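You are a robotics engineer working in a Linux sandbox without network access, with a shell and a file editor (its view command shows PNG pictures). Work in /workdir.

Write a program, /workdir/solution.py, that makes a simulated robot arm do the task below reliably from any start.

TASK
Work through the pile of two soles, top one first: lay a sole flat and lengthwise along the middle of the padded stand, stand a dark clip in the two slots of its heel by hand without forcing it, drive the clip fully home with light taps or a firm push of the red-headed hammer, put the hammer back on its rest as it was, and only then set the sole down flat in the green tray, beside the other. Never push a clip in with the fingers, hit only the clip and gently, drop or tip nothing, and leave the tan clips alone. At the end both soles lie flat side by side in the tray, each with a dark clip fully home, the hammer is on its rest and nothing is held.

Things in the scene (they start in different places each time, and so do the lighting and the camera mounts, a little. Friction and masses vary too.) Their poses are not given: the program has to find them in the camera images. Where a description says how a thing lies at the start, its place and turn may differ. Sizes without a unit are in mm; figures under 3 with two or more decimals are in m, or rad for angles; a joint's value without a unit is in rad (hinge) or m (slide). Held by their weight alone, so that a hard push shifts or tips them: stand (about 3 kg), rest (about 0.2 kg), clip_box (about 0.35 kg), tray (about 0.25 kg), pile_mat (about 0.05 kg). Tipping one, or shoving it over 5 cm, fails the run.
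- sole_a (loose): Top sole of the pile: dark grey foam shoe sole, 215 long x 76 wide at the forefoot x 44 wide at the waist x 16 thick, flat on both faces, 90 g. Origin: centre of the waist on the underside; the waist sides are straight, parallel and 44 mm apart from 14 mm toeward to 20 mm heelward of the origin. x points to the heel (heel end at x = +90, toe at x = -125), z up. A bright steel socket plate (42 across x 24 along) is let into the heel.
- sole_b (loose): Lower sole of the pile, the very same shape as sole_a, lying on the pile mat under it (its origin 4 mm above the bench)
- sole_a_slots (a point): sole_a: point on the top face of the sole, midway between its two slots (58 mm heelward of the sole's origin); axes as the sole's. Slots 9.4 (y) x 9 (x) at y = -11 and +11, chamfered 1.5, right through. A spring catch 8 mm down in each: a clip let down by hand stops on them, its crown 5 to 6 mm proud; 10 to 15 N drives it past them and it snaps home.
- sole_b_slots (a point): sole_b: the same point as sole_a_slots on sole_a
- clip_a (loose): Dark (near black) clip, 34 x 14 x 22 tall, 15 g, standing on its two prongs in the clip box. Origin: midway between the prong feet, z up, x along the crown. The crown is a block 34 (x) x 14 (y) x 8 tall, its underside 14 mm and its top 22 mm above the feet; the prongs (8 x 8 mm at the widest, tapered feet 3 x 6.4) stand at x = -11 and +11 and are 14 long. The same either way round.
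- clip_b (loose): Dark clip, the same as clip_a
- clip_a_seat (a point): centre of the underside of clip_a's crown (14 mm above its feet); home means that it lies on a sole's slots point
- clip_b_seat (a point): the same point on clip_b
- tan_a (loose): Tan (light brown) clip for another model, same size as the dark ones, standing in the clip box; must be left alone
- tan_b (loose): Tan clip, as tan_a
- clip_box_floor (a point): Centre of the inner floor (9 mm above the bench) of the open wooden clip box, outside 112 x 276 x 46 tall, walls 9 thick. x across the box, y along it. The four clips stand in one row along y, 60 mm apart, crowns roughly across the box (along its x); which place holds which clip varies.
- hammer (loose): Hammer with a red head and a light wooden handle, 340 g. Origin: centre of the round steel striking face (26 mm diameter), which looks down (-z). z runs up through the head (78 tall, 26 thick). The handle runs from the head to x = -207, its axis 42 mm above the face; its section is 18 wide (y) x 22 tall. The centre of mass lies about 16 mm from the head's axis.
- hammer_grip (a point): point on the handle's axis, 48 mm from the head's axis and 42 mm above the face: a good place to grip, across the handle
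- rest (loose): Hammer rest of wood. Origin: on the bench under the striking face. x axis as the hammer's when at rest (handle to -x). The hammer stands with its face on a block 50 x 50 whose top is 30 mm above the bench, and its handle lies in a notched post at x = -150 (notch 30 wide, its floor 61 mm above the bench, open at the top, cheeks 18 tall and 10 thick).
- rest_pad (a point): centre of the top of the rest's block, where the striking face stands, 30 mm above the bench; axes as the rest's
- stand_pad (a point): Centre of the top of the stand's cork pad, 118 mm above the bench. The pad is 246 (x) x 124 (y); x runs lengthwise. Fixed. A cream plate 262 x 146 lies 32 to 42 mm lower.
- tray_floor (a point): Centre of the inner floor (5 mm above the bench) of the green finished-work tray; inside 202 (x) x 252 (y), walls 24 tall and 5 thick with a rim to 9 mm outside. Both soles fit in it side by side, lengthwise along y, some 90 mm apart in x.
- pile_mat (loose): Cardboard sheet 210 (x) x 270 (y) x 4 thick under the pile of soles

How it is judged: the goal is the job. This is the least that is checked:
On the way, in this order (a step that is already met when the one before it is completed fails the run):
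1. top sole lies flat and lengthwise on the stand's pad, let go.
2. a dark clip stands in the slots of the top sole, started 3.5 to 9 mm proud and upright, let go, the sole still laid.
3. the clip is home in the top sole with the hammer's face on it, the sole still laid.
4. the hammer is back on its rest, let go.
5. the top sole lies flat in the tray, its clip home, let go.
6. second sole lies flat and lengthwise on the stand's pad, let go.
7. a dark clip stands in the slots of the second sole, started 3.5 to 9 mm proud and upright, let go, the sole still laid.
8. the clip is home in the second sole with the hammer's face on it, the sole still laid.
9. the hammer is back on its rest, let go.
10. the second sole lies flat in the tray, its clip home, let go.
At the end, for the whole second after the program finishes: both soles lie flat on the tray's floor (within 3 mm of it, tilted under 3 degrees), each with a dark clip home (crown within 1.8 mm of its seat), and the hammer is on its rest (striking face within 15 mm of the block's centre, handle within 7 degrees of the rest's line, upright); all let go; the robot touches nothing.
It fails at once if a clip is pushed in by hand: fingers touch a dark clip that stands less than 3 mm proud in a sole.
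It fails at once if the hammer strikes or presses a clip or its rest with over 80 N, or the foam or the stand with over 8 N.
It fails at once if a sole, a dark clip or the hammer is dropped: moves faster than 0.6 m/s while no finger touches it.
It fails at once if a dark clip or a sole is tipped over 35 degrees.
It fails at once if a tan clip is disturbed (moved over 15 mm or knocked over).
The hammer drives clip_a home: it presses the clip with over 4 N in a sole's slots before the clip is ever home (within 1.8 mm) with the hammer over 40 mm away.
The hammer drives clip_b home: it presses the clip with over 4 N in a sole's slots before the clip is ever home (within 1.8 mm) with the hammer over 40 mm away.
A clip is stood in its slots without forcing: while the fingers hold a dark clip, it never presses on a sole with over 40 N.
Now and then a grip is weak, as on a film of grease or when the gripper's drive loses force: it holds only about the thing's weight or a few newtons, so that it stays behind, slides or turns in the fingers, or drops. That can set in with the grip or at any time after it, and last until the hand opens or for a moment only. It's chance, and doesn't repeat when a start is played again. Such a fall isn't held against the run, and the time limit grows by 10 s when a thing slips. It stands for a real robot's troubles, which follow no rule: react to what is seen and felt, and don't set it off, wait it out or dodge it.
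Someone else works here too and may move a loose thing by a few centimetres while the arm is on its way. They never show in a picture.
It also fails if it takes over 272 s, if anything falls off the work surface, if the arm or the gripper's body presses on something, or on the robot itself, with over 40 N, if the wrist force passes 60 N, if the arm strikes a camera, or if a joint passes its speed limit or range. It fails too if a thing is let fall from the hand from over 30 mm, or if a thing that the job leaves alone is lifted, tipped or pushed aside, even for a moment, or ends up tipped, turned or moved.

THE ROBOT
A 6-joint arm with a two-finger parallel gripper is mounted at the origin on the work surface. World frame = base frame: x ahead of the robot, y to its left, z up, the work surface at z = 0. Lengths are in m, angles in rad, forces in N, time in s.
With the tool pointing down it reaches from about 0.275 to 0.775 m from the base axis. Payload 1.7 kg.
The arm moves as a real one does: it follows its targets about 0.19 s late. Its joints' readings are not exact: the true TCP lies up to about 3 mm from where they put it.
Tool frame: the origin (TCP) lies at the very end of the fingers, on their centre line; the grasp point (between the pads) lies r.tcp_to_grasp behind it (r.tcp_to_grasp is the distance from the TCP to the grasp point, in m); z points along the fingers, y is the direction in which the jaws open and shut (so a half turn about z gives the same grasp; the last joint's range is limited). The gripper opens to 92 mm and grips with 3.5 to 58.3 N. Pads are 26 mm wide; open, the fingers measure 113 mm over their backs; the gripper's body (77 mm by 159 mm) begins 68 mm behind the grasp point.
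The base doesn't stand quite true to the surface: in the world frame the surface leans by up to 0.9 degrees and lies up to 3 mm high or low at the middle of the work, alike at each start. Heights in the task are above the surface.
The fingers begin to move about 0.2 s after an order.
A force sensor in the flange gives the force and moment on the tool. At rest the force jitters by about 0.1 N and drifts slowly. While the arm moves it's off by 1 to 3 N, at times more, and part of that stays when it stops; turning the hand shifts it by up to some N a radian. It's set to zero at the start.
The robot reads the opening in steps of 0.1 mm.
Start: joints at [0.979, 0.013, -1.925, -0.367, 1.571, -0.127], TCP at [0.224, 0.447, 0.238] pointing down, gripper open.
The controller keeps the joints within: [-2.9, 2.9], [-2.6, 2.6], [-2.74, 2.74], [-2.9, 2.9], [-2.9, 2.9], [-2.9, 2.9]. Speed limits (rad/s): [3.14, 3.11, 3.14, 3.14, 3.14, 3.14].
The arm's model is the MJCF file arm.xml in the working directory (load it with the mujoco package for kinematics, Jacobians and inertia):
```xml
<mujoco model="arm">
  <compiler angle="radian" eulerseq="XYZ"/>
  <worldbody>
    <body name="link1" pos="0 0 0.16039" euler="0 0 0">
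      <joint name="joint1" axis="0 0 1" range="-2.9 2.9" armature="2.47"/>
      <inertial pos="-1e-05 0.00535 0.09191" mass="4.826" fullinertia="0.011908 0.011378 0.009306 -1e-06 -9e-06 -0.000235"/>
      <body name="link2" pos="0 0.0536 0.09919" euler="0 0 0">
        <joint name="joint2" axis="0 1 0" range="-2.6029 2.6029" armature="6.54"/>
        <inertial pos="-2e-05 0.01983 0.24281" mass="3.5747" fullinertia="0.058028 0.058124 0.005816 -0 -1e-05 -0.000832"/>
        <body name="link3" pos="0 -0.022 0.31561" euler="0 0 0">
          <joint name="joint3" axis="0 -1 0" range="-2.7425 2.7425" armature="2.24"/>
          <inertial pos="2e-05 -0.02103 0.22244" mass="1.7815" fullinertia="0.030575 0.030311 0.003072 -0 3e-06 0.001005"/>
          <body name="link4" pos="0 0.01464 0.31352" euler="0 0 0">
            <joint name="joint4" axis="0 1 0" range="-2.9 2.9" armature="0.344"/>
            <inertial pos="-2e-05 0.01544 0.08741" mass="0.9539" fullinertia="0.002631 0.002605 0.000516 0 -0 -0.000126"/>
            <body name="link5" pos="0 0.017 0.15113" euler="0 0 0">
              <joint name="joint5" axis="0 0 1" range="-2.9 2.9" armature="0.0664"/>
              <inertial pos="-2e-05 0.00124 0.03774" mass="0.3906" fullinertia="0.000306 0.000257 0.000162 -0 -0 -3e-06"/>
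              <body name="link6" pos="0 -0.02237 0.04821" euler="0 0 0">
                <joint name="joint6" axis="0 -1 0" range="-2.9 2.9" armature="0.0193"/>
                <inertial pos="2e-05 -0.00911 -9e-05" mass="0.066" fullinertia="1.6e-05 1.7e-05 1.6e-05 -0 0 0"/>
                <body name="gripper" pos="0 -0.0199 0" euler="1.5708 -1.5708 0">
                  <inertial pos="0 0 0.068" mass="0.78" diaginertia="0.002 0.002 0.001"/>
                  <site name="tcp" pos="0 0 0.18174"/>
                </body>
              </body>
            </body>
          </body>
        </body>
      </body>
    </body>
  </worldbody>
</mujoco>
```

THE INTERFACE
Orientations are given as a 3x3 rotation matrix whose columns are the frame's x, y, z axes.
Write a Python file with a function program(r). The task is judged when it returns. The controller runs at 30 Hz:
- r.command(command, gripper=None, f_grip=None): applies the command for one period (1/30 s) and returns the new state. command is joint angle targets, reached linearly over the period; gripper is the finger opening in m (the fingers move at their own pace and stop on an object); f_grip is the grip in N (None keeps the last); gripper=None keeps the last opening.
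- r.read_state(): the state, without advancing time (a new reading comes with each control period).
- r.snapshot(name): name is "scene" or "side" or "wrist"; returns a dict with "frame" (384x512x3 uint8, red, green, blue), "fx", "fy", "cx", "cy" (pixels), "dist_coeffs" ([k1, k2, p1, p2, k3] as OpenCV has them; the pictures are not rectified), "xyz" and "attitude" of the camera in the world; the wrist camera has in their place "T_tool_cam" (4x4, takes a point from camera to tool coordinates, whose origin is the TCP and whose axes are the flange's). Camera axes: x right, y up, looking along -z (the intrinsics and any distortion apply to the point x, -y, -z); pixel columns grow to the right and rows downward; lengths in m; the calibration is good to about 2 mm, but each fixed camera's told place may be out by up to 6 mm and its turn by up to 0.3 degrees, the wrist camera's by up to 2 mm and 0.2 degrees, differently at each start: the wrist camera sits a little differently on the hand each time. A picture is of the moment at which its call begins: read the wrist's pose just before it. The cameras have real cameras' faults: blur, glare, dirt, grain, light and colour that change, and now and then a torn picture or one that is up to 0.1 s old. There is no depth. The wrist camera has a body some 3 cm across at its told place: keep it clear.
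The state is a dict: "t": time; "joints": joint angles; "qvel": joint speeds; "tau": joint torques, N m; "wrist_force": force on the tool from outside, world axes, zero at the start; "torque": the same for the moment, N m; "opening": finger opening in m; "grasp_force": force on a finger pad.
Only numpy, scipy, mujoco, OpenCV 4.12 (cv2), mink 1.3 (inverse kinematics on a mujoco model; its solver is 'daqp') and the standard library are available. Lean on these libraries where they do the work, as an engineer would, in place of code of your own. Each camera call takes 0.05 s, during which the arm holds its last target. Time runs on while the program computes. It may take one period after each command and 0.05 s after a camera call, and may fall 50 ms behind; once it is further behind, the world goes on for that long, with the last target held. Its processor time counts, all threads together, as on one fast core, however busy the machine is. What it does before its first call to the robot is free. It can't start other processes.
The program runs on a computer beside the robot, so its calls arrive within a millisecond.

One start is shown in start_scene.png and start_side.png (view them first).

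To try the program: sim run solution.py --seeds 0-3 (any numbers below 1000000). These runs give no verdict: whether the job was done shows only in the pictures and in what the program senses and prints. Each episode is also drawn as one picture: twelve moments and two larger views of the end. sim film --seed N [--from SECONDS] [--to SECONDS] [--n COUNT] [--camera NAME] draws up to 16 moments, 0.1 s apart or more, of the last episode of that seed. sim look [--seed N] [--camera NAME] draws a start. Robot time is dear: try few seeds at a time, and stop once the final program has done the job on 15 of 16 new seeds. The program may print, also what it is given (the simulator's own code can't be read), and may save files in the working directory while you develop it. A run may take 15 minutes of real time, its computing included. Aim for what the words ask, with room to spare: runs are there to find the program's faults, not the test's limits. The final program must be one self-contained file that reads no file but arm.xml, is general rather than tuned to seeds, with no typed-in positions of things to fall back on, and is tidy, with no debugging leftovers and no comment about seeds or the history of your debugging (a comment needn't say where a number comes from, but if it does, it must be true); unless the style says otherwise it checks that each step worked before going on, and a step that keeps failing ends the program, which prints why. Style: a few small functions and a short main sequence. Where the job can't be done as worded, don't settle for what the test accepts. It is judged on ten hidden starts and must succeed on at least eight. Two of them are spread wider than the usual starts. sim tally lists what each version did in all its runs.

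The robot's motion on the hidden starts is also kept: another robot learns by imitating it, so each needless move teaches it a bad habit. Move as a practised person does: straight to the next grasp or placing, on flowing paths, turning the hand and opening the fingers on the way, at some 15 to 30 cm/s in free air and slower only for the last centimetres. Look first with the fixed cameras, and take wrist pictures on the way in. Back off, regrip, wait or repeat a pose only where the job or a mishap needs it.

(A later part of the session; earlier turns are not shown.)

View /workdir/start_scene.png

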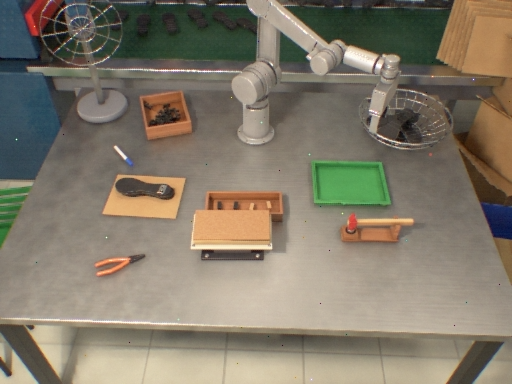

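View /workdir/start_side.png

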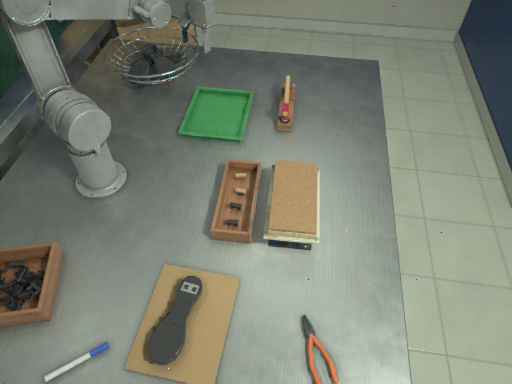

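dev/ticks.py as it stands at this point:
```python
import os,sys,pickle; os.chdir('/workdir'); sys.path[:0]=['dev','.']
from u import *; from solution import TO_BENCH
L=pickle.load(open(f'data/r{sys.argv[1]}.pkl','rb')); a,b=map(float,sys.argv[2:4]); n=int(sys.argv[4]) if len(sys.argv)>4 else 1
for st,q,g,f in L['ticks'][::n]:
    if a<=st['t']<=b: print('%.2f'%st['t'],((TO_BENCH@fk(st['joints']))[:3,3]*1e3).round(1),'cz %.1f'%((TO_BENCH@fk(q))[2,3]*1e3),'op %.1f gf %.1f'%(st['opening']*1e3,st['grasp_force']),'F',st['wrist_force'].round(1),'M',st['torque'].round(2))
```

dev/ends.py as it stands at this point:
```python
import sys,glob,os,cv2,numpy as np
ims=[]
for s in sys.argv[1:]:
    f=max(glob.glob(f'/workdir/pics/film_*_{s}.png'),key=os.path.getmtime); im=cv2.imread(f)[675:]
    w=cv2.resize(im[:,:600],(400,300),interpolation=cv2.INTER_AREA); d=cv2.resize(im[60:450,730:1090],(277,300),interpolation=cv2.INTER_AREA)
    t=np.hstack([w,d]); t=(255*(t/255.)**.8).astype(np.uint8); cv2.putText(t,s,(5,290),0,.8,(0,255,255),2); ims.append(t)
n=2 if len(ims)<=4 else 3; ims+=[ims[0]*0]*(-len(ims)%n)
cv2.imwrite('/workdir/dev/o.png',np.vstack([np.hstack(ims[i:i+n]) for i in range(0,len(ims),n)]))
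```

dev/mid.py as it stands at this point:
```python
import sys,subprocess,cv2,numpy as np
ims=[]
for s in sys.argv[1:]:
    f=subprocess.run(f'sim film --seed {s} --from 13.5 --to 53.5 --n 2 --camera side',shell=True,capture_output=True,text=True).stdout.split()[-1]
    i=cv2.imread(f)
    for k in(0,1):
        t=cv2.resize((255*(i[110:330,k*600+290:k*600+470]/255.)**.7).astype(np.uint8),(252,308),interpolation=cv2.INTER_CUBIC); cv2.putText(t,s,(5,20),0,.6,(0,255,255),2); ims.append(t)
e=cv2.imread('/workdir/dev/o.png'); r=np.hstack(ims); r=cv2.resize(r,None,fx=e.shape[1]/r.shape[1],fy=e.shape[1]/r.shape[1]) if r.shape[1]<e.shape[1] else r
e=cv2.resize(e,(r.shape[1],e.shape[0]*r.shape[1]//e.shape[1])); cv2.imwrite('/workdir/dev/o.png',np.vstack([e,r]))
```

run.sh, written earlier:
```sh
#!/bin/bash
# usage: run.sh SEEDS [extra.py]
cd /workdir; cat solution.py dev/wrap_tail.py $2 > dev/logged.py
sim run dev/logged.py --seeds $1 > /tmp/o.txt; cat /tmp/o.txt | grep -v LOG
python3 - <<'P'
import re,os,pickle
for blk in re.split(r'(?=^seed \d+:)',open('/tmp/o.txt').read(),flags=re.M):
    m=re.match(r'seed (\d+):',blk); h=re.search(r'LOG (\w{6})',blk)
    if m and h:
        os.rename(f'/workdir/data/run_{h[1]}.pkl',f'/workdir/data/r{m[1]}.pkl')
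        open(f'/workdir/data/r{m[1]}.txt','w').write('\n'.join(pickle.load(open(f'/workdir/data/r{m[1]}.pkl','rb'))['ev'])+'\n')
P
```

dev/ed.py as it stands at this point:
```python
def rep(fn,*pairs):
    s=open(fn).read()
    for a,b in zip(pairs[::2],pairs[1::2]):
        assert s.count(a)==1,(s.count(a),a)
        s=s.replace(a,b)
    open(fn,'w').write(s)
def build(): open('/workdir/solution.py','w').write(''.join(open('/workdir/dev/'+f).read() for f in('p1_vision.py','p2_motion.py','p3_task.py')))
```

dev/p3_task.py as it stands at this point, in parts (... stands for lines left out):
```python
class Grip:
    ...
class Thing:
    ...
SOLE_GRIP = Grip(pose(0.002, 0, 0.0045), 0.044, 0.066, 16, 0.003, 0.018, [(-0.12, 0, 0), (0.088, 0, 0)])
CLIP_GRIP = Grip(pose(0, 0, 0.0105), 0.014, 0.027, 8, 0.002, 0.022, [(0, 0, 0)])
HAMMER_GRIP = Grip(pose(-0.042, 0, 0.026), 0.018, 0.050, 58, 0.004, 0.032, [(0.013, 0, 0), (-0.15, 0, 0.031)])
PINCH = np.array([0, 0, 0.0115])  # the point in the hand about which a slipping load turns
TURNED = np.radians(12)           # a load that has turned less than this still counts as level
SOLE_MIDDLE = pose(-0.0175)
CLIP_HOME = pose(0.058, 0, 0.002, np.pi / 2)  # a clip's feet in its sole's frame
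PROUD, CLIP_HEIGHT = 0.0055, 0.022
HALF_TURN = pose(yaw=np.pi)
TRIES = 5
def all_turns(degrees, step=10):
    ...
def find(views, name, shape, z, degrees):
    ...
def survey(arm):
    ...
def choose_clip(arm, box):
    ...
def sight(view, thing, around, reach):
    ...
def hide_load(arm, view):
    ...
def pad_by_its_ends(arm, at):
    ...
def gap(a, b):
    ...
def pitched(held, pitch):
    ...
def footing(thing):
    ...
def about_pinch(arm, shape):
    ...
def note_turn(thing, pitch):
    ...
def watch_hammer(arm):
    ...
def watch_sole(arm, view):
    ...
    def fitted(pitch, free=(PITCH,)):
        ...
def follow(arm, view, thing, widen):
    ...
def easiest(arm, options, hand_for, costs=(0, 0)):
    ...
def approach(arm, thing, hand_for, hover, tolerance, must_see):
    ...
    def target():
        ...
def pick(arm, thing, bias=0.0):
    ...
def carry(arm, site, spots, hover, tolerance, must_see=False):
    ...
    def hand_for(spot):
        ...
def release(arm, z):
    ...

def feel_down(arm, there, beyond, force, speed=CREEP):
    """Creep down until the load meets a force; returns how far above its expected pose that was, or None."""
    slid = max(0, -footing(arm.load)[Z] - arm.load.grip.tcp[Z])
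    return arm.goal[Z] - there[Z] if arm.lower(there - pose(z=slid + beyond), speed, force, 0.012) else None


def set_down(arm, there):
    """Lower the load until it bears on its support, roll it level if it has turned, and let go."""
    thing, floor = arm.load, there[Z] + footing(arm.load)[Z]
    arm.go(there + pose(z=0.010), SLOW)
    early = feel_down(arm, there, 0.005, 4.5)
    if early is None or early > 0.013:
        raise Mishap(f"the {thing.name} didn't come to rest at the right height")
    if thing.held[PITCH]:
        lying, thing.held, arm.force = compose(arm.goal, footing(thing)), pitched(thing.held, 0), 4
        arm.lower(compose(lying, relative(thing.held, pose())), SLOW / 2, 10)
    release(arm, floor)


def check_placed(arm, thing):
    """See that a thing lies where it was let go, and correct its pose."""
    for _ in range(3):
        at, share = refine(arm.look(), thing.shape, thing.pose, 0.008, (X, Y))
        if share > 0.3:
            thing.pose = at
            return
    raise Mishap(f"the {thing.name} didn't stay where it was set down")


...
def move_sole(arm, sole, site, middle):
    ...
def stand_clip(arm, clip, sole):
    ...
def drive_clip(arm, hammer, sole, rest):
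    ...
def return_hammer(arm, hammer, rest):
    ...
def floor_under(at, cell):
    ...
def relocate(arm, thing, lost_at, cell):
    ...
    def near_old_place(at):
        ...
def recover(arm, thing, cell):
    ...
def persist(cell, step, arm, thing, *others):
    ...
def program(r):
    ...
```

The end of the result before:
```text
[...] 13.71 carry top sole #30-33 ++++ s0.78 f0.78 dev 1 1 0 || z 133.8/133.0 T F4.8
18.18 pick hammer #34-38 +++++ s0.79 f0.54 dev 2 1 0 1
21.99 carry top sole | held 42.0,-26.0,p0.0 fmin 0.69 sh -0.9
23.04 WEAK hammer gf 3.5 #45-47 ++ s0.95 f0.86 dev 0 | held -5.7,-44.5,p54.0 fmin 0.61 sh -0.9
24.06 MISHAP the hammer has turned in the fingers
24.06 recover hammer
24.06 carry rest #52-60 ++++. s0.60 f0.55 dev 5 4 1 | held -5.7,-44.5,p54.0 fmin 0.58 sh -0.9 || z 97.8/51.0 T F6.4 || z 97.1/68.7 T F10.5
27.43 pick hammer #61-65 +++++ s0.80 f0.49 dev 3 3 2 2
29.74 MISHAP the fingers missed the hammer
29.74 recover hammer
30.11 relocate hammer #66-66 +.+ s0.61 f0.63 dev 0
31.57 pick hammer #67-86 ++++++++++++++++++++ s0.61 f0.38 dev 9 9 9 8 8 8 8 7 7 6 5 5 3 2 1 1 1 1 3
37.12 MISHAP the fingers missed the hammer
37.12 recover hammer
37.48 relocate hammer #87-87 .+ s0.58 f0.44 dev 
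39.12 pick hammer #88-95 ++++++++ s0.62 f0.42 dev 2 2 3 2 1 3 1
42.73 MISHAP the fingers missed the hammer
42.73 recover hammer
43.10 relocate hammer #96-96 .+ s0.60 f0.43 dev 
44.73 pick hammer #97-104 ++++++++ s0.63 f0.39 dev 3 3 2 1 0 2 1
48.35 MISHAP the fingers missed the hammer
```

```bash
cd /workdir && for t in "212 24.9 25.2" "214 26.4 27.0" "214 27.4 28.2" "214 29.2 29.8"; do set -- $t; sim film --seed $1 --from $2 --to $3 --n 2 --camera scene; done;  sim film --seed 214 --from 26.4 --to 29.8 --n 8 --camera wrist; python3 - <<'E'
import glob,os,cv2,numpy as np
f=sorted(glob.glob('pics/part_*'),key=os.path.getmtime)[-5:]; T=[]
for x in f[:4]:
    i=cv2.imread(x)
    for k in(0,1): T.append(cv2.resize((255*(i[195:300,k*600+345:k*600+485]/255.)**.7).astype(np.uint8),(420,315),interpolation=cv2.INTER_CUBIC))
w=cv2.imread(f[4]); w=cv2.resize(w,(1680,w.shape[0]*1680//w.shape[1]))
cv2.imwrite('dev/o.png',np.vstack([np.hstack(T[:4]),np.hstack(T[4:]),w]))
E
python3 dev/ticks.py 214 25.9 27.6 2
```

View /workdir/dev/o.png

```text
picture: /workdir/pics/part_16_212.png
picture: /workdir/pics/part_17_214.png
picture: /workdir/pics/part_18_214.png
picture: /workdir/pics/part_19_214.png
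picture: /workdir/pics/part_20_214.png
25.94 [609.2 246.9 167.1] cz 135.3 op 17.7 gf 58.0 F [12.1  0.2 -3.4] M [ 0.02 -0.3  -0.08]
26.06 [608.6 246.9 147.8] cz 128.1 op 17.7 gf 58.0 F [11.5 -0.2 -3.2] M [ 0.02 -0.27 -0.08]
26.18 [608.7 247.  134.6] cz 121.3 op 17.7 gf 58.0 F [11.2 -0.9 -3. ] M [ 0.02 -0.26 -0.08]
26.29 [609.4 247.2 126.6] cz 117.2 op 17.7 gf 58.0 F [11.6 -0.3 -2.9] M [ 0.02 -0.28 -0.09]
26.36 [609.7 247.3 123.5] cz 114.2 op 17.7 gf 58.0 F [11.2 -0.2 -2.6] M [ 0.02 -0.25 -0.08]
26.43 [610.  247.4 120.6] cz 111.2 op 17.7 gf 58.0 F [11.1 -0.2 -2.6] M [ 0.02 -0.25 -0.08]
26.49 [610.  247.4 117.4] cz 108.2 op 17.7 gf 58.0 F [12.  -0.5 -2.8] M [ 0.01 -0.28 -0.09]
26.56 [609.9 247.4 114. ] cz 105.2 op 17.7 gf 58.0 F [11.8 -0.2 -1.9] M [ 0.02 -0.26 -0.09]
26.62 [609.8 247.4 110.7] cz 102.2 op 17.7 gf 58.0 F [11.7  0.6 -2.7] M [ 0.02 -0.26 -0.09]
26.69 [609.7 247.4 107.5] cz 99.5 op 17.7 gf 58.0 F [12.2 -1.3 -3.1] M [-0.   -0.28 -0.09]
26.76 [609.7 247.4 104.4] cz 97.1 op 17.7 gf 58.0 F [12.  -0.6 -2.7] M [ 0.01 -0.27 -0.09]
26.82 [609.6 247.4 101.4] cz 95.3 op 17.7 gf 58.0 F [12.  -0.3 -3.4] M [ 0.01 -0.27 -0.09]
26.89 [609.6 247.4  98.8] cz 94.0 op 17.7 gf 58.0 F [12.  -0.1 -3.5] M [ 0.01 -0.27 -0.09]
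26.96 [610.2 247.5  97.5] cz 97.8 op 18.1 gf 4.0 F [10.3 -0.6  4.7] M [-0.13  0.11 -0.08]
27.02 [610.8 247.7  97.2] cz 97.7 op 18.2 gf 4.0 F [10.3 -1.   6.6] M [-0.13  0.05 -0.08]
27.09 [610.7 247.7  97.2] cz 97.5 op 18.2 gf 4.0 F [10.3 -1.2  5.6] M [-0.13  0.06 -0.08]
27.16 [610.7 247.7  97.1] cz 97.2 op 18.2 gf 4.0 F [10.3 -0.9  7.5] M [-0.04 -0.04 -0.08]
27.23 [610.6 247.7  97.1] cz 97.1 op 18.1 gf 4.0 F [10.5 -0.3  7.4] M [-0.   -0.1  -0.08]
27.29 [610.6 247.7  97.1] cz 97.1 op 18.1 gf 4.0 F [10.9 -0.6  6.4] M [-0.02 -0.1  -0.08]
27.36 [610.6 247.7  97.2] cz 97.1 op 18.1 gf 4.0 F [10.8 -0.1  5. ] M [-0.03 -0.08 -0.08]
27.43 [610.2 247.5  96.7] cz 97.1 op 27.2 gf 0.0 F [11.8 -0.6  1.1] M [-0.05 -0.26 -0.08]
27.49 [610.  247.5  96.6] cz 97.4 op 42.0 gf 0.0 F [11.2 -0.4  1.5] M [-0.05 -0.26 -0.08]
27.56 [610.1 247.5  96.8] cz 100.7 op 48.1 gf 0.0 F [10.9 -0.3  1.3] M [-0.05 -0.26 -0.08]
```

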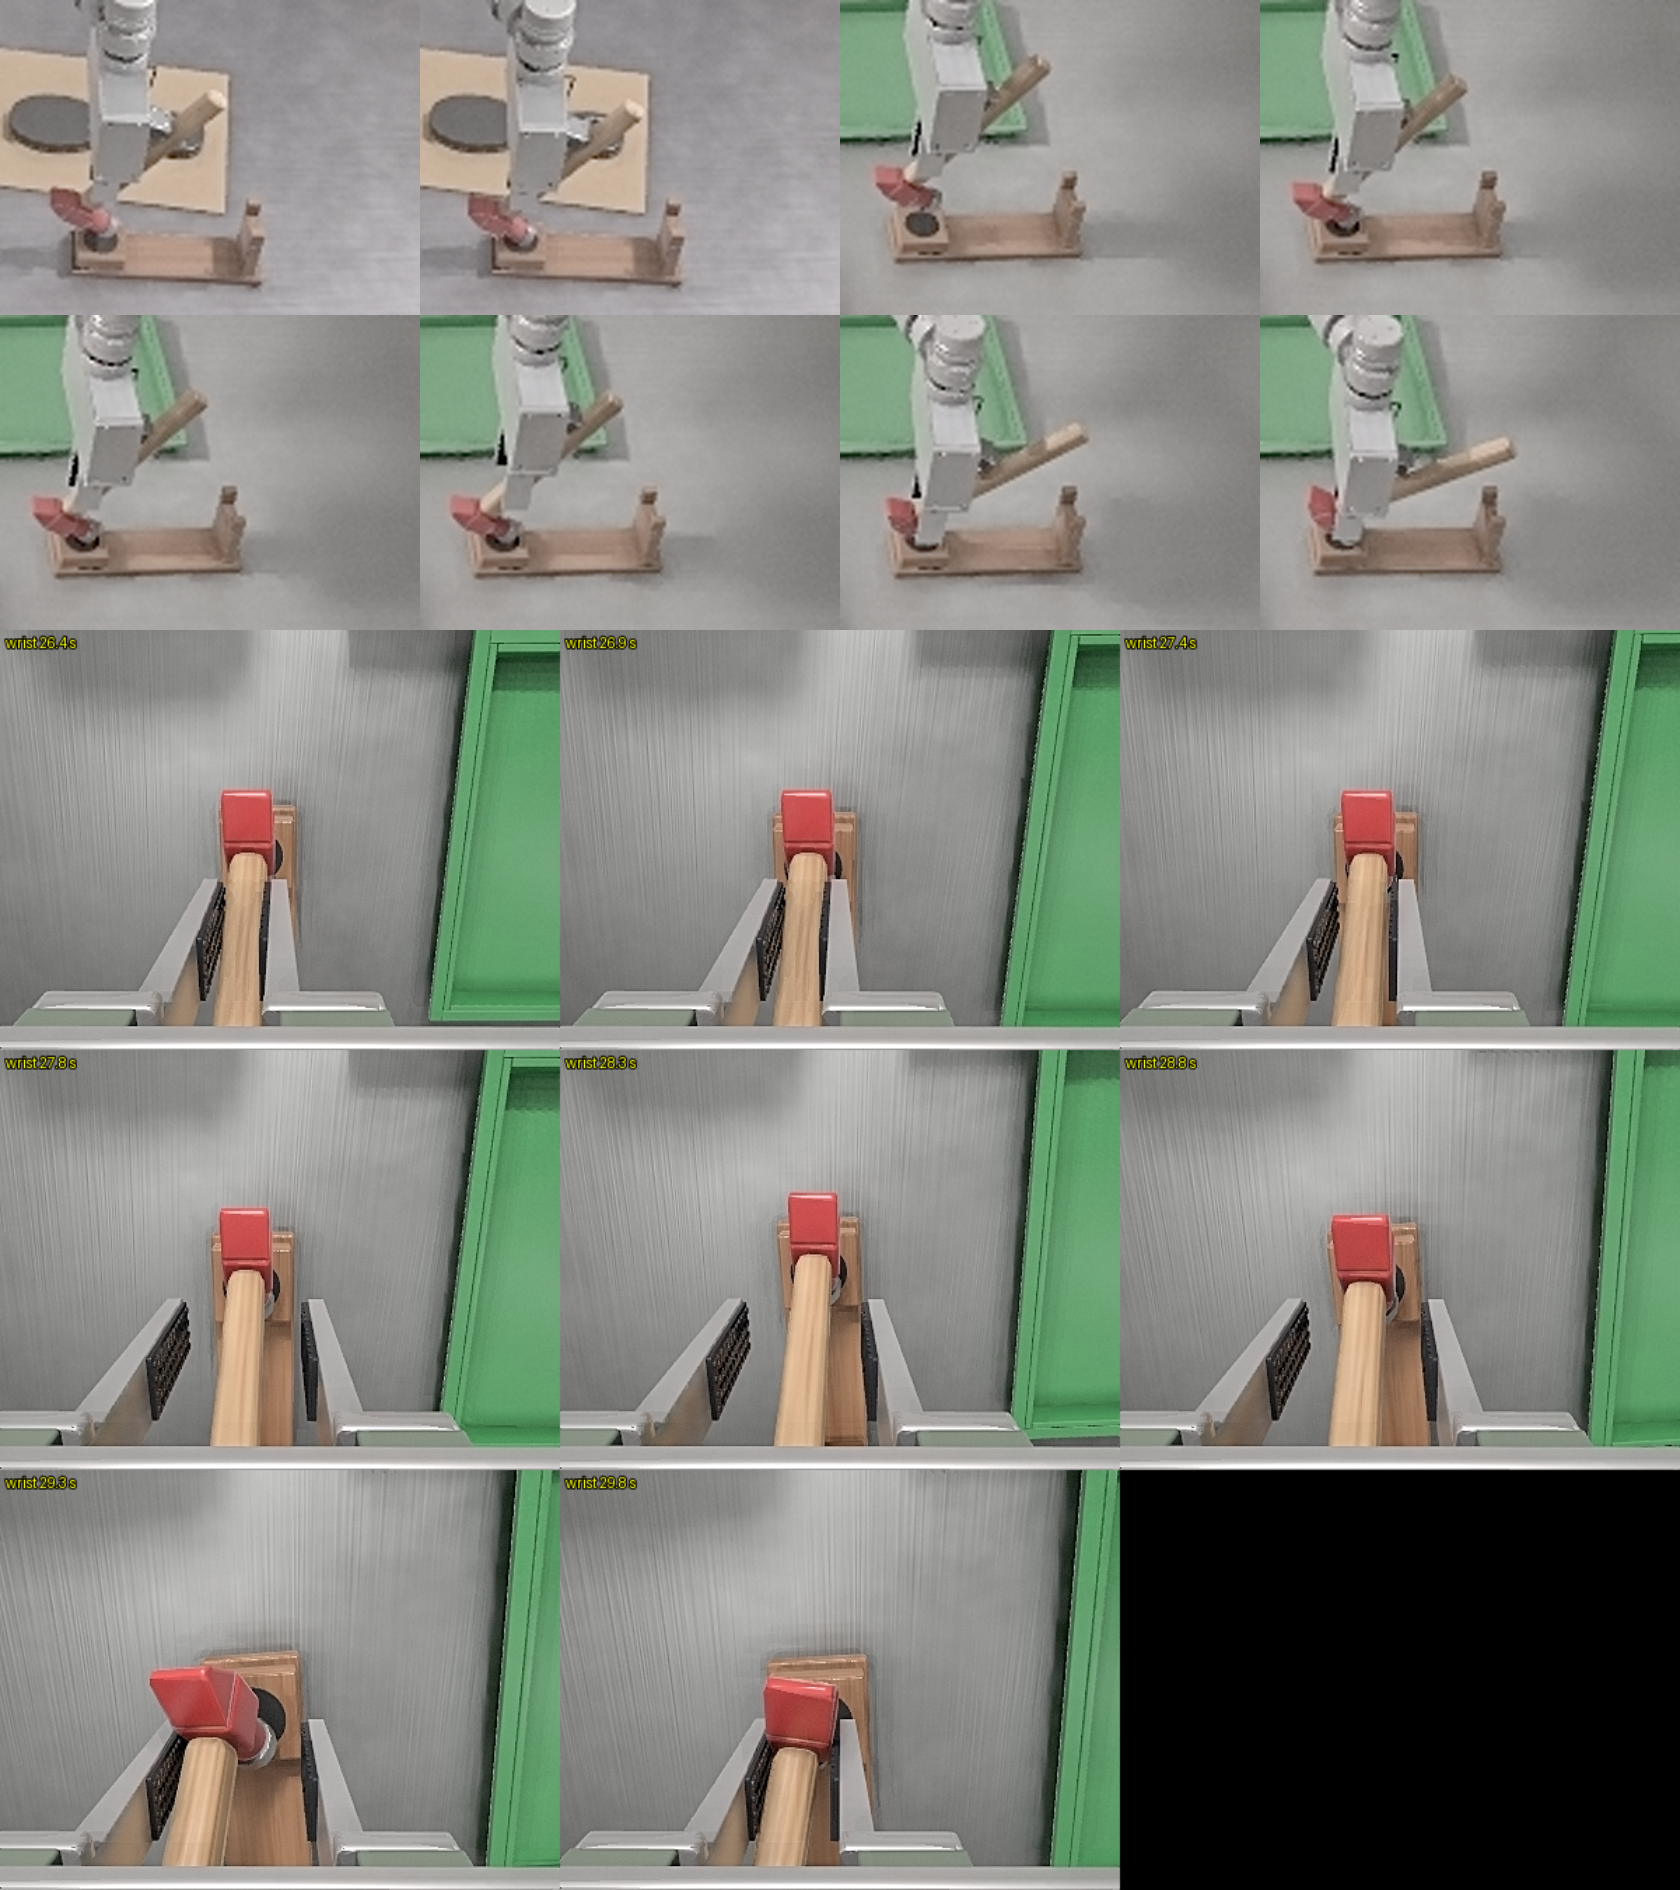

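```bash
cd /workdir/dev && export OMP_NUM_THREADS=1 OPENBLAS_NUM_THREADS=1; python3 - <<'E'
from ed import *
s=open('p3_task.py').read()
old=s[s.index('def set_down(arm, there):'):s.index('def check_placed')]
rep('p3_task.py',old,'''def roll_level(arm, lying, early):
    """With a light grip, swing the hand about the turned load's lowest foot until the load lies level."""
    thing, turn, arm.force = arm.load, arm.load.held[PITCH], 4
    for share in (0.75, 0.5, 0.25, 0):
        thing.held = pitched(thing.held, share * turn)
        arm.go(compose(lying, relative(footing(thing), pose())) + pose(z=share * early), SLOW)
    arm.settle()


def set_down(arm, there):
    """Lower the load until it bears on its support, roll it level if it has turned, and let go."""
    thing, lying = arm.load, compose(there, footing(arm.load))
    arm.go(there + pose(z=0.010), SLOW)
    early = feel_down(arm, there, 0.005, 4.5)
    if early is None or early > 0.013 + 0.02 * abs(thing.held[PITCH]):
        raise Mishap(f"the {thing.name} didn't come to rest at the right height")
    if thing.held[PITCH]:
        roll_level(arm, lying, early)
    release(arm, lying[Z])


''')
build()
E
sed -i "/top sole/d" faultC.py; cd ..; dev/run.sh 212,214 dev/faultC.py; python3 dev/brief.py 212 214 | grep -v "clip\|pad\|pick top"; python3 dev/ends.py 212 214
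```

View /workdir/dev/o.png

```text
seed 212: ran (42.11 s, 0.36 s of it while the program computed)
  peaks (forces smoothed over 0.04 s; joint_speed as a share of its limit): {'wrist_N': 20.55, 'joint_speed': 0.53}
  printed:
    the hammer has turned in the fingers; trying again
seed 214: ran (43.68 s, 0.23 s of it while the program computed)
  peaks (forces smoothed over 0.04 s; joint_speed as a share of its limit): {'wrist_N': 21.2, 'joint_speed': 0.51}; upsets: ['stand was moved 24 mm at 7.5 s']
  printed:
    the hammer has turned in the fingers; trying again
seed 212 drawn, picture: /workdir/pics/film_112_212.png
seed 214 drawn, picture: /workdir/pics/film_112_214.png
2 run
== seed 212
4.19 WEAK top sole gf 10.2 #17-19 ++ s0.95 f0.82 dev 2 | held -2.0,-4.5,p0.0 fmin 0.72 sh 0.6 || z 124.6/117.5 T F9.0 || chk #21 f0.87 moved 0.6
11.81 carry top sole #29-32 ++++ s0.80 f0.87 dev 1 1 0 || z 135.3/133.0 T F3.1
16.38 pick hammer #33-37 +++++ s0.86 f0.72 dev 1 2 1 3
20.19 carry top sole | held 42.0,-26.0,p0.0 fmin 0.73 sh 0.6
21.24 WEAK hammer gf 3.5 | held 0.2,-44.8,p48.0>-5.7,-44.5,p54.0 fmin 0.62 sh 0.6
22.11 MISHAP the hammer has turned in the fingers
22.11 recover hammer
22.11 carry rest #49-55 +++. s0.64 f0.72 dev 0 1 | held -5.7,-44.5,p54.0 fmin 0.63 sh 0.6 || z 98.4/51.0 T F7.6
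27.43 pick hammer #56-61 ++++++ s0.85 f0.72 dev 3 2 2 2 0
29.89 carry top sole #68-72 +++ s0.97 f0.96 dev 3 3 | held 42.0,-26.0,p0.0 fmin 0.58 sh 0.6 || z 167.5/164.5 T F21.5
34.24 pick hammer
34.24 carry rest | held 42.0,-26.0,p0.0 fmin 0.71 sh 0.6
34.73 WEAK hammer gf 3.5 #77-87 +++++. s0.63 f0.66 dev 1 1 2 1 | held 6.1,-44.5,p42.0>-5.7,-44.5,p54.0 fmin 0.60 sh 0.6
37.29 WEAK hammer gf 37.5 || z 97.5/51.0 T F7.8 || chk #88 f0.57 moved 0.7
== seed 214
14.14 carry top sole #34-37 ++++ s0.82 f0.77 dev 1 1 0 || z 135.5/133.0 T F3.4
18.44 pick hammer #38-42 +++++ s0.76 f0.53 dev 1 2 4 0
22.26 carry top sole | held 42.0,-26.0,p0.0 fmin 0.71 sh -1.1
23.31 WEAK hammer gf 3.5 #49-49 + s0.94 f0.86 dev  | held -2.7,-44.7,p51.0 fmin 0.61 sh -1.1
24.09 MISHAP the hammer has turned in the fingers
24.09 recover hammer
24.09 carry rest #54-62 +++++ s0.56 f0.49 dev 1 2 0 1 | held -2.7,-44.7,p51.0>-8.6,-44.1,p57.0 fmin 0.60 sh -1.1 || z 97.9/51.0 T F8.4
29.46 pick hammer #63-68 ++++++ s0.78 f0.50 dev 1 1 1 0 0
31.93 carry top sole #75-75 + s0.88 f0.76 dev  | held 42.0,-26.0,p0.0 fmin 0.68 sh -1.1 || z 167.5/164.5 T F21.9
35.88 pick hammer
35.88 carry rest | held 42.0,-26.0,p0.0 fmin 0.77 sh -1.1
36.74 WEAK hammer gf 3.5 #81-87 +++. s0.63 f0.64 dev 3 1 | held 30.9,-35.6,p15.0>-8.6,-44.1,p57.0 fmin 0.58 sh -1.1 || z 99.2/51.0 T F9.5 || chk #88 f0.47 moved 3.9
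```

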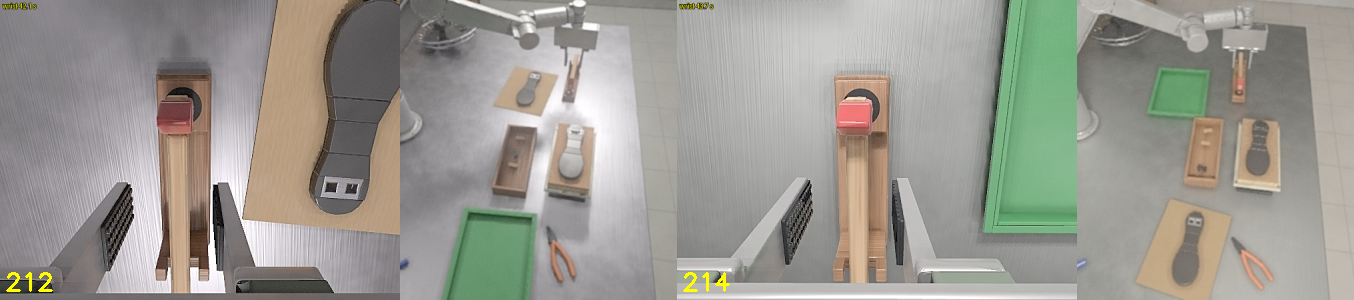

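```bash
cd /workdir && awk 'length>120' solution.py; sed -n '/^def sight/,/^def pick/p' solution.py; md5sum solution.py; sim run solution.py --seeds 216-219 | grep -v drawn; python3 dev/ends.py 216 217 218 219; python3 dev/mid.py 216 217 218 219
```

View /workdir/dev/o.png

```text
def sight(view, thing, around, reach):
    """The thing's pose in a wrist picture and the score of the match, which is 0 if it isn't clearly there."""
    turns = np.radians(thing.swing) * np.linspace(-1, 1, 17)
    rough, score = search([view], thing.shape, around, reach, 0.003, turns)
    at, share = refine(view, thing.detail or thing.shape, rough, 0.005, prior=None if thing.grip else thing.pose)
    clear = score > 0.65 and share > 0.5 if thing.shape is CLIP else score > 0.55 and share > 0.3
    return at, score if clear else 0


def hide_load(arm, view):
    for _, corners in arm.load.shape if arm.load else []:
        view.hide(placed(compose(arm.hand(), arm.load.held), corners * 1.05))


def pad_by_its_ends(arm, at):
    """Correct the pad's pose lengthwise with the scene camera: a held sole hides its ends from the wrist camera."""
    view = arm.look("scene")
    hide_load(arm, view)
    reach = 0.012 + 0.035 * abs(np.array([np.cos(at[YAW]), np.sin(at[YAW])]))
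    rough, score = search([view], PAD, at, reach, 0.003, [0])
    along = relative(at, refine(view, PAD, rough, 0.005)[0])[X]
    return compose(at, pose(along)) if score > 0.3 else at


def gap(a, b):
    """How far two poses differ, a turn counting by what it moves 5 cm away."""
    return np.linalg.norm(a[:3] - b[:3]) + 0.05 * abs(np.sin(a[YAW] - b[YAW]))


def pitched(held, pitch):
    """A load's pose in the hand after it has turned between the fingers to the given pitch."""
    axes = placed(held, np.eye(3)) - held[:3]
    turned = pose(yaw=held[YAW], pitch=pitch)
    return turned + pose(*PINCH - placed(turned, axes @ (PINCH - held[:3])))


def footing(thing):
    """A load's pose in the hand as it counts for setting it down: level, with its lowest foot in place."""
    feet = np.array(thing.grip.feet)
    shifts = placed(thing.held, feet) - placed(level(thing.held), feet)
    return level(thing.held) + pose(*shifts[shifts[:, Z].argmin()])


def about_pinch(arm, shape):
    """The load's shape with the pinch for its origin, and the pose of that origin while the load is level."""
    flat = pitched(arm.load.held, 0)
    pinch = relative(flat, pose(*PINCH))[:3]
    return [(colour, corners - pinch) for colour, corners in shape], compose(arm.hand(), pose(*PINCH, flat[YAW]))


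def note_turn(thing, pitch):
    pitch = pitch if abs(pitch) > TURNED else 0
    if abs(pitch - thing.held[PITCH]) > TURNED / 3:
        thing.held = pitched(thing.held, pitch)


def watch_hammer(arm):
    """Notice if the hammer has turned in the fingers; the scene camera sees its handle from the side."""
    view = arm.look("scene")
    at, score = search([view], *about_pinch(arm, HELD_HAMMER), 0.021, 0.003, all_turns(70, 3), PITCH)
    if score > 0.45:
        note_turn(arm.load, at[PITCH])


def watch_sole(arm, view):
    """Notice in a wrist picture if the sole has turned in the fingers."""
    sole, (shape, flat) = arm.load, about_pinch(arm, CLIPPED_SOLE)

    def fitted(pitch, free=(PITCH,)):
        return refine(view, shape, flat + pose(pitch=pitch), 0.005, free)

    fit, share = fitted(sole.held[PITCH])
    if share < 0.3:
        fit, share = max(map(fitted, -all_turns(61, 8)), key=lambda each: each[1])
    if share > 0.4:
        note_turn(sole, fit[PITCH])
    if not sole.held[PITCH]:
        fit, share = fitted(0, (X, Y))  # the jaws centre a sole, which shows the camera's sideways error
        arm.camera_shift[Y, 3] += 0.3 * relative(arm.hand(), fit)[Y] * (share > 0.5)


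def follow(arm, view, thing, widen):
    """Sight the thing that the hand is heading for, past the load."""
    hide_load(arm, view)
    seen, score = sight(view, thing, thing.pose, thing.reach)
    if score and thing.shape is PAD:
        return pad_by_its_ends(arm, seen), score
    if not score and widen and thing.area is not None:
        return sight(view, thing, thing.area, (0.06, 0.14))
    return seen, score


# ---------------------------------------------------------------- moves

def easiest(arm, options, hand_for, costs=(0, 0)):
    """The option whose hand pose the wrist reaches with the least turning."""
    hands = [unwound(hand_for(option)) for option in options]
    efforts = [abs(hand[YAW] - arm.goal[YAW]) + cost + 10 * (abs(wrist_turn(hand)) > 2.7)
               for hand, cost in zip(hands, costs)]
    return options[np.argmin(efforts)]


def approach(arm, thing, hand_for, hover, tolerance, must_see):
    """Rise, cross and come down to hover over the hand pose that a thing calls for, steering by the wrist camera."""
    def target():
        return level(unwound(hand_for())) + pose(z=hover)

    height = CLEAR_HEIGHT - (footing(arm.load)[Z] if arm.load else 0)
    if np.linalg.norm((target() - arm.goal)[:2]) < 0.03:
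        height = max(arm.goal[Z], target()[Z] + 0.04)
    if arm.goal[Z] < height:
        arm.go(at_height(arm.goal, height), FAST if height - arm.goal[Z] > 0.07 else NEAR)
    clear_at = arm.free_at + RAMP
    arm.go(at_height(target(), height), FAST)
    arm.go(at_height(target(), min(height, target()[Z] + 0.022)), NEAR)
    arm.go(target(), SLOW)
    deadline, before, best, sure = arm.free_at + 1.5, thing.pose, 0 if must_see else 0.9, not must_see
    while not (sure and arm.now > arm.free_at - 0.17) and arm.now < deadline:
        distance = np.linalg.norm((arm.hand() - arm.goal)[:2])
        near, holds = distance < 0.16 and thing.shape, arm.load and arm.load.grip
        arm.run_until(arm.now + (0.09 if distance < 0.16 else 0.27))
        if not holds and arm.now > clear_at:
            arm.opening = thing.grip.opening
        if holds is HAMMER_GRIP:
            watch_hammer(arm)
        view = arm.look() if near or holds is SOLE_GRIP else None
        if holds is SOLE_GRIP:
            watch_sole(arm, view)
        seen, score = follow(arm, view, thing, distance < 0.03) if near else (None, 0)
        if score > 0.75 * best:  # a sighting counts once another bears it out
            match = min(before, thing.pose, key=lambda other: gap(seen, other))
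            sure, before, best = gap(seen, match) < tolerance, seen, max(best, score)
            if sure:
                thing.pose = (seen + match) / 2
        if gap(target(), arm.goal) > 1e-5:
            arm.go(target(), NEAR, start=arm.now)
    if must_see and not sure:
        raise Mishap(f"the {thing.name} isn't where it was")
    return arm.goal - pose(z=hover)


def pick(arm, thing, bias=0.0):
f0f878c379f8f1da50593a1cac9e8cbe  solution.py
seed 216: ran (76.54 s, 0.21 s of it while the program computed)
  peaks (forces smoothed over 0.04 s; joint_speed as a share of its limit): {'wrist_N': 22.34, 'joint_speed': 0.61}; upsets: ['stand was moved 17 mm at 7.7 s']
seed 217: ran (148.3 s, 0.23 s of it while the program computed)
  peaks (forces smoothed over 0.04 s; joint_speed as a share of its limit): {'wrist_N': 21.35, 'joint_speed': 0.61}
  printed:
    the top sole slipped out of the fingers; trying again
    the top sole isn't where it was; trying again
    the clip didn't come to stand on the catches; trying again
    the clip didn't come to stand on the catches; trying again
    the clip didn't come to stand on the catches; trying again
    the second sole isn't where it was; trying again
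    the second sole isn't where it was; trying again
seed 218: ran (77.3 s, 0.22 s of it while the program computed)
  peaks (forces smoothed over 0.04 s; joint_speed as a share of its limit): {'wrist_N': 21.66, 'joint_speed': 0.64}; upsets: ['stand was moved 30 mm at 7.0 s']
seed 219: ran (77.02 s, 0.2 s of it while the program computed)
  peaks (forces smoothed over 0.04 s; joint_speed as a share of its limit): {'wrist_N': 20.65, 'joint_speed': 0.65}; upsets: ['stand was moved 19 mm at 5.7 s']
4 run
```

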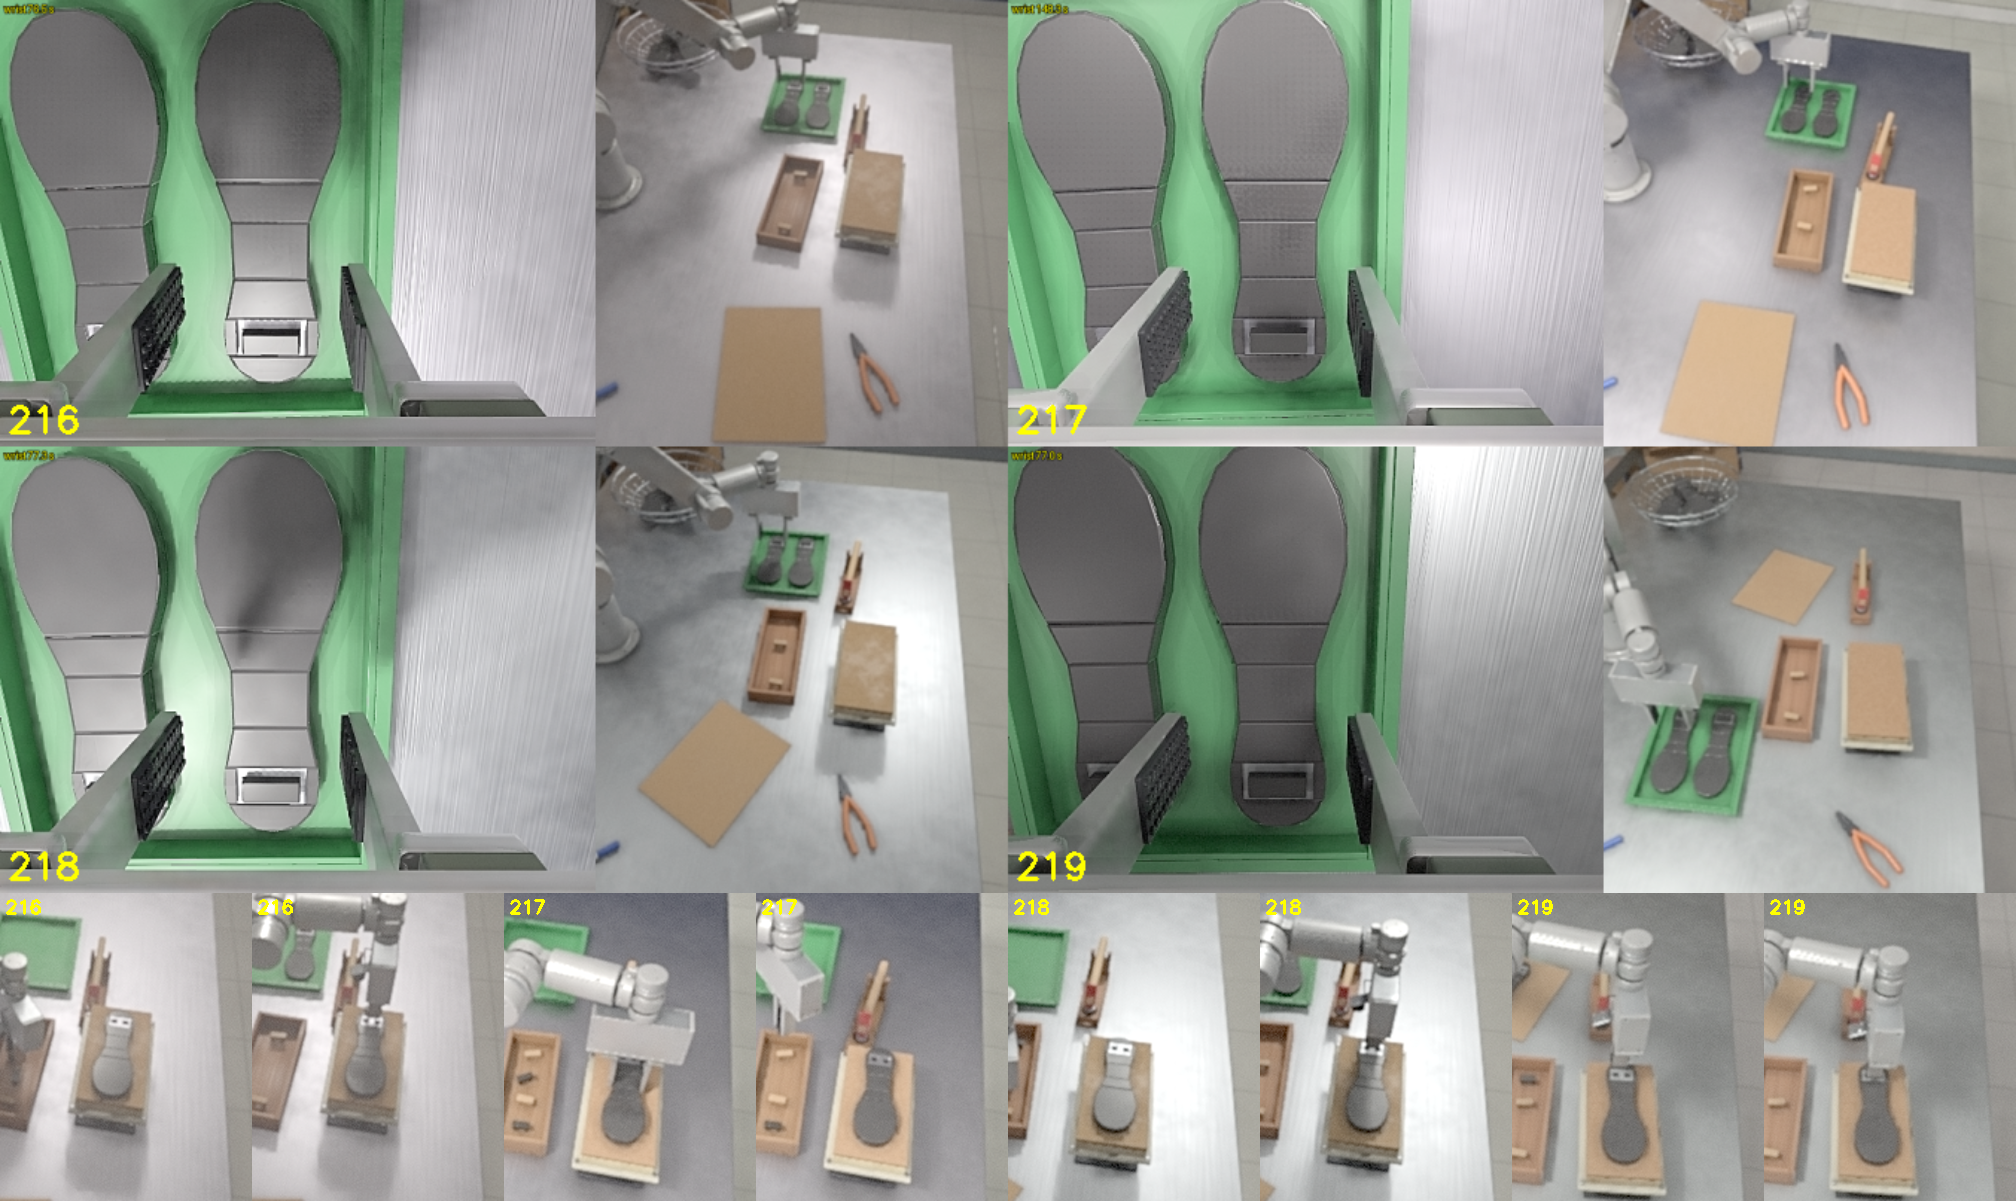

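```bash
cd /workdir && export OMP_NUM_THREADS=1 OPENBLAS_NUM_THREADS=1; cat > dev/short4.py <<'E'

TRIES = 2
def drive_clip(*a): raise SystemExit
_p2 = program
def program(r):
    try: _p2(r)
    except SystemExit: pass
E
dev/run.sh 217 dev/short4.py; grep -v "held\|sight clip" data/r217.txt | cut -c1-130
```

```text
seed 217: ran (20.22 s, 0.07 s of it while the program computed)
  peaks (forces smoothed over 0.04 s; joint_speed as a share of its limit): {'wrist_N': 5.54, 'joint_speed': 0.51}
  printed:
seed 217 drawn, picture: /workdir/pics/film_117_217.png
1 run
  0.23 > pick top sole(439.8 -385.6 20.0 y107.9 p0.0)
  3.34    #4 sight top sole (429.9 -388.3 20.0 y107.2 p0.0) s0.81 f0.96 ok  hand (409.3 -265.8 183.6 y-53.0 p0.0)
  3.49    #5 sight top sole (429.0 -388.0 20.0 y106.5 p0.0) s0.79 f0.95 ok  hand (419.9 -305.6 180.8 y-59.4 p0.0)
  3.64    #6 sight top sole (428.7 -387.3 20.0 y106.6 p0.0) s0.78 f0.91 ok  hand (430.2 -343.9 177.8 y-65.5 p0.0)
  3.79    #7 sight top sole (430.1 -386.9 20.0 y108.2 p0.0) s0.77 f0.94 ok  hand (435.1 -371.2 166.5 y-70.0 p0.0)
  3.94    #8 sight top sole (429.4 -387.2 20.0 y107.5 p0.0) s0.75 f0.94 ok  hand (434.0 -383.3 146.6 y-72.2 p0.0)
  4.09    #9 sight top sole (429.3 -387.3 20.0 y107.5 p0.0) s0.78 f0.95 ok  hand (430.9 -385.7 120.9 y-72.9 p0.0)
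  4.24    #10 sight top sole (429.3 -387.5 20.0 y107.5 p0.0) s0.76 f0.93 ok  hand (430.1 -385.6 94.4 y-72.9 p0.0)
  4.39    #11 sight top sole (428.6 -387.7 20.0 y106.9 p0.0) s0.77 f0.93 ok  hand (429.7 -385.3 72.9 y-72.7 p0.0)
  5.31 lower to 24.5 -> False at (427.9 -385.2 25.3 y-72.8 p0.0) F -0.6
  5.64 > carry pad(697.1 -73.0 118.0 y91.3 p0.0)
  8.03    #19 sight pad (696.3 -75.9 118.0 y92.0 p0.0) s0.72 f0.83 ok  hand (672.5 -88.2 178.8 y-87.5 p0.0)
  8.26    #21 sight pad (698.2 -71.4 118.0 y92.1 p0.0) s0.95 f0.45 ok  hand (693.2 -60.2 165.3 y-88.6 p0.0)
  9.96 lower to 117.5 -> True at (696.9 -51.7 121.7 y-88.1 p0.0) F 4.8
  9.96 > release 
 10.22 check top sole #23 f0.70 moved 1.4
 10.22 > pick clip(497.9 -4.8 9.0 y44.5 p0.0)
 13.31 lower to 19.5 -> False at (499.7 2.8 19.7 y-143.7 p0.0) F -0.2
 13.61 > carry top sole(697.4 -55.0 118.0 y91.9 p0.0)
 15.24    #32 sight top sole (693.6 -54.4 118.0 y90.9 p0.0) s0.82 f0.76 ok  hand (576.1 -0.1 184.9 y-88.2 p0.0)
 15.39    #33 sight top sole (694.8 -54.3 118.0 y91.7 p0.0) s0.83 f0.75 ok  hand (593.5 -0.1 185.0 y-75.3 p0.0)
 15.54    #34 sight top sole (696.6 -54.5 118.0 y93.1 p0.0) s0.85 f0.82 ok  hand (610.6 -0.1 185.0 y-62.5 p0.0)
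 15.69    #35 sight top sole (697.5 -54.8 118.0 y93.6 p0.0) s0.86 f0.86 ok  hand (627.8 -0.1 185.1 y-49.6 p0.0)
 15.84    #36 sight top sole (697.7 -55.2 118.0 y93.7 p0.0) s0.85 f0.83 ok  hand (645.0 -0.1 185.1 y-36.7 p0.0)
 15.99    #37 sight top sole (697.4 -55.7 118.0 y93.3 p0.0) s0.80 f0.75 ok  hand (662.3 -0.1 185.2 y-23.8 p0.0)
 16.14    #38 sight top sole (697.2 -56.0 118.0 y93.2 p0.0) s0.78 f0.73 ok  hand (678.8 -0.2 185.0 y-11.2 p0.0)
 16.29    #39 sight top sole (701.5 -56.5 118.0 y97.2 p0.0) s0.73 f0.58 ok  hand (690.3 -0.3 182.2 y-1.8 p0.0)
 16.44    #40 sight top sole (697.4 -56.3 118.0 y93.1 p0.0) s0.67 f0.75 ok  hand (692.9 -0.4 174.9 y2.1 p0.0)
 18.66 lower to 133.0 -> True at (694.5 1.8 135.4 y3.2 p0.0) F 3.5
 18.66 > release
```

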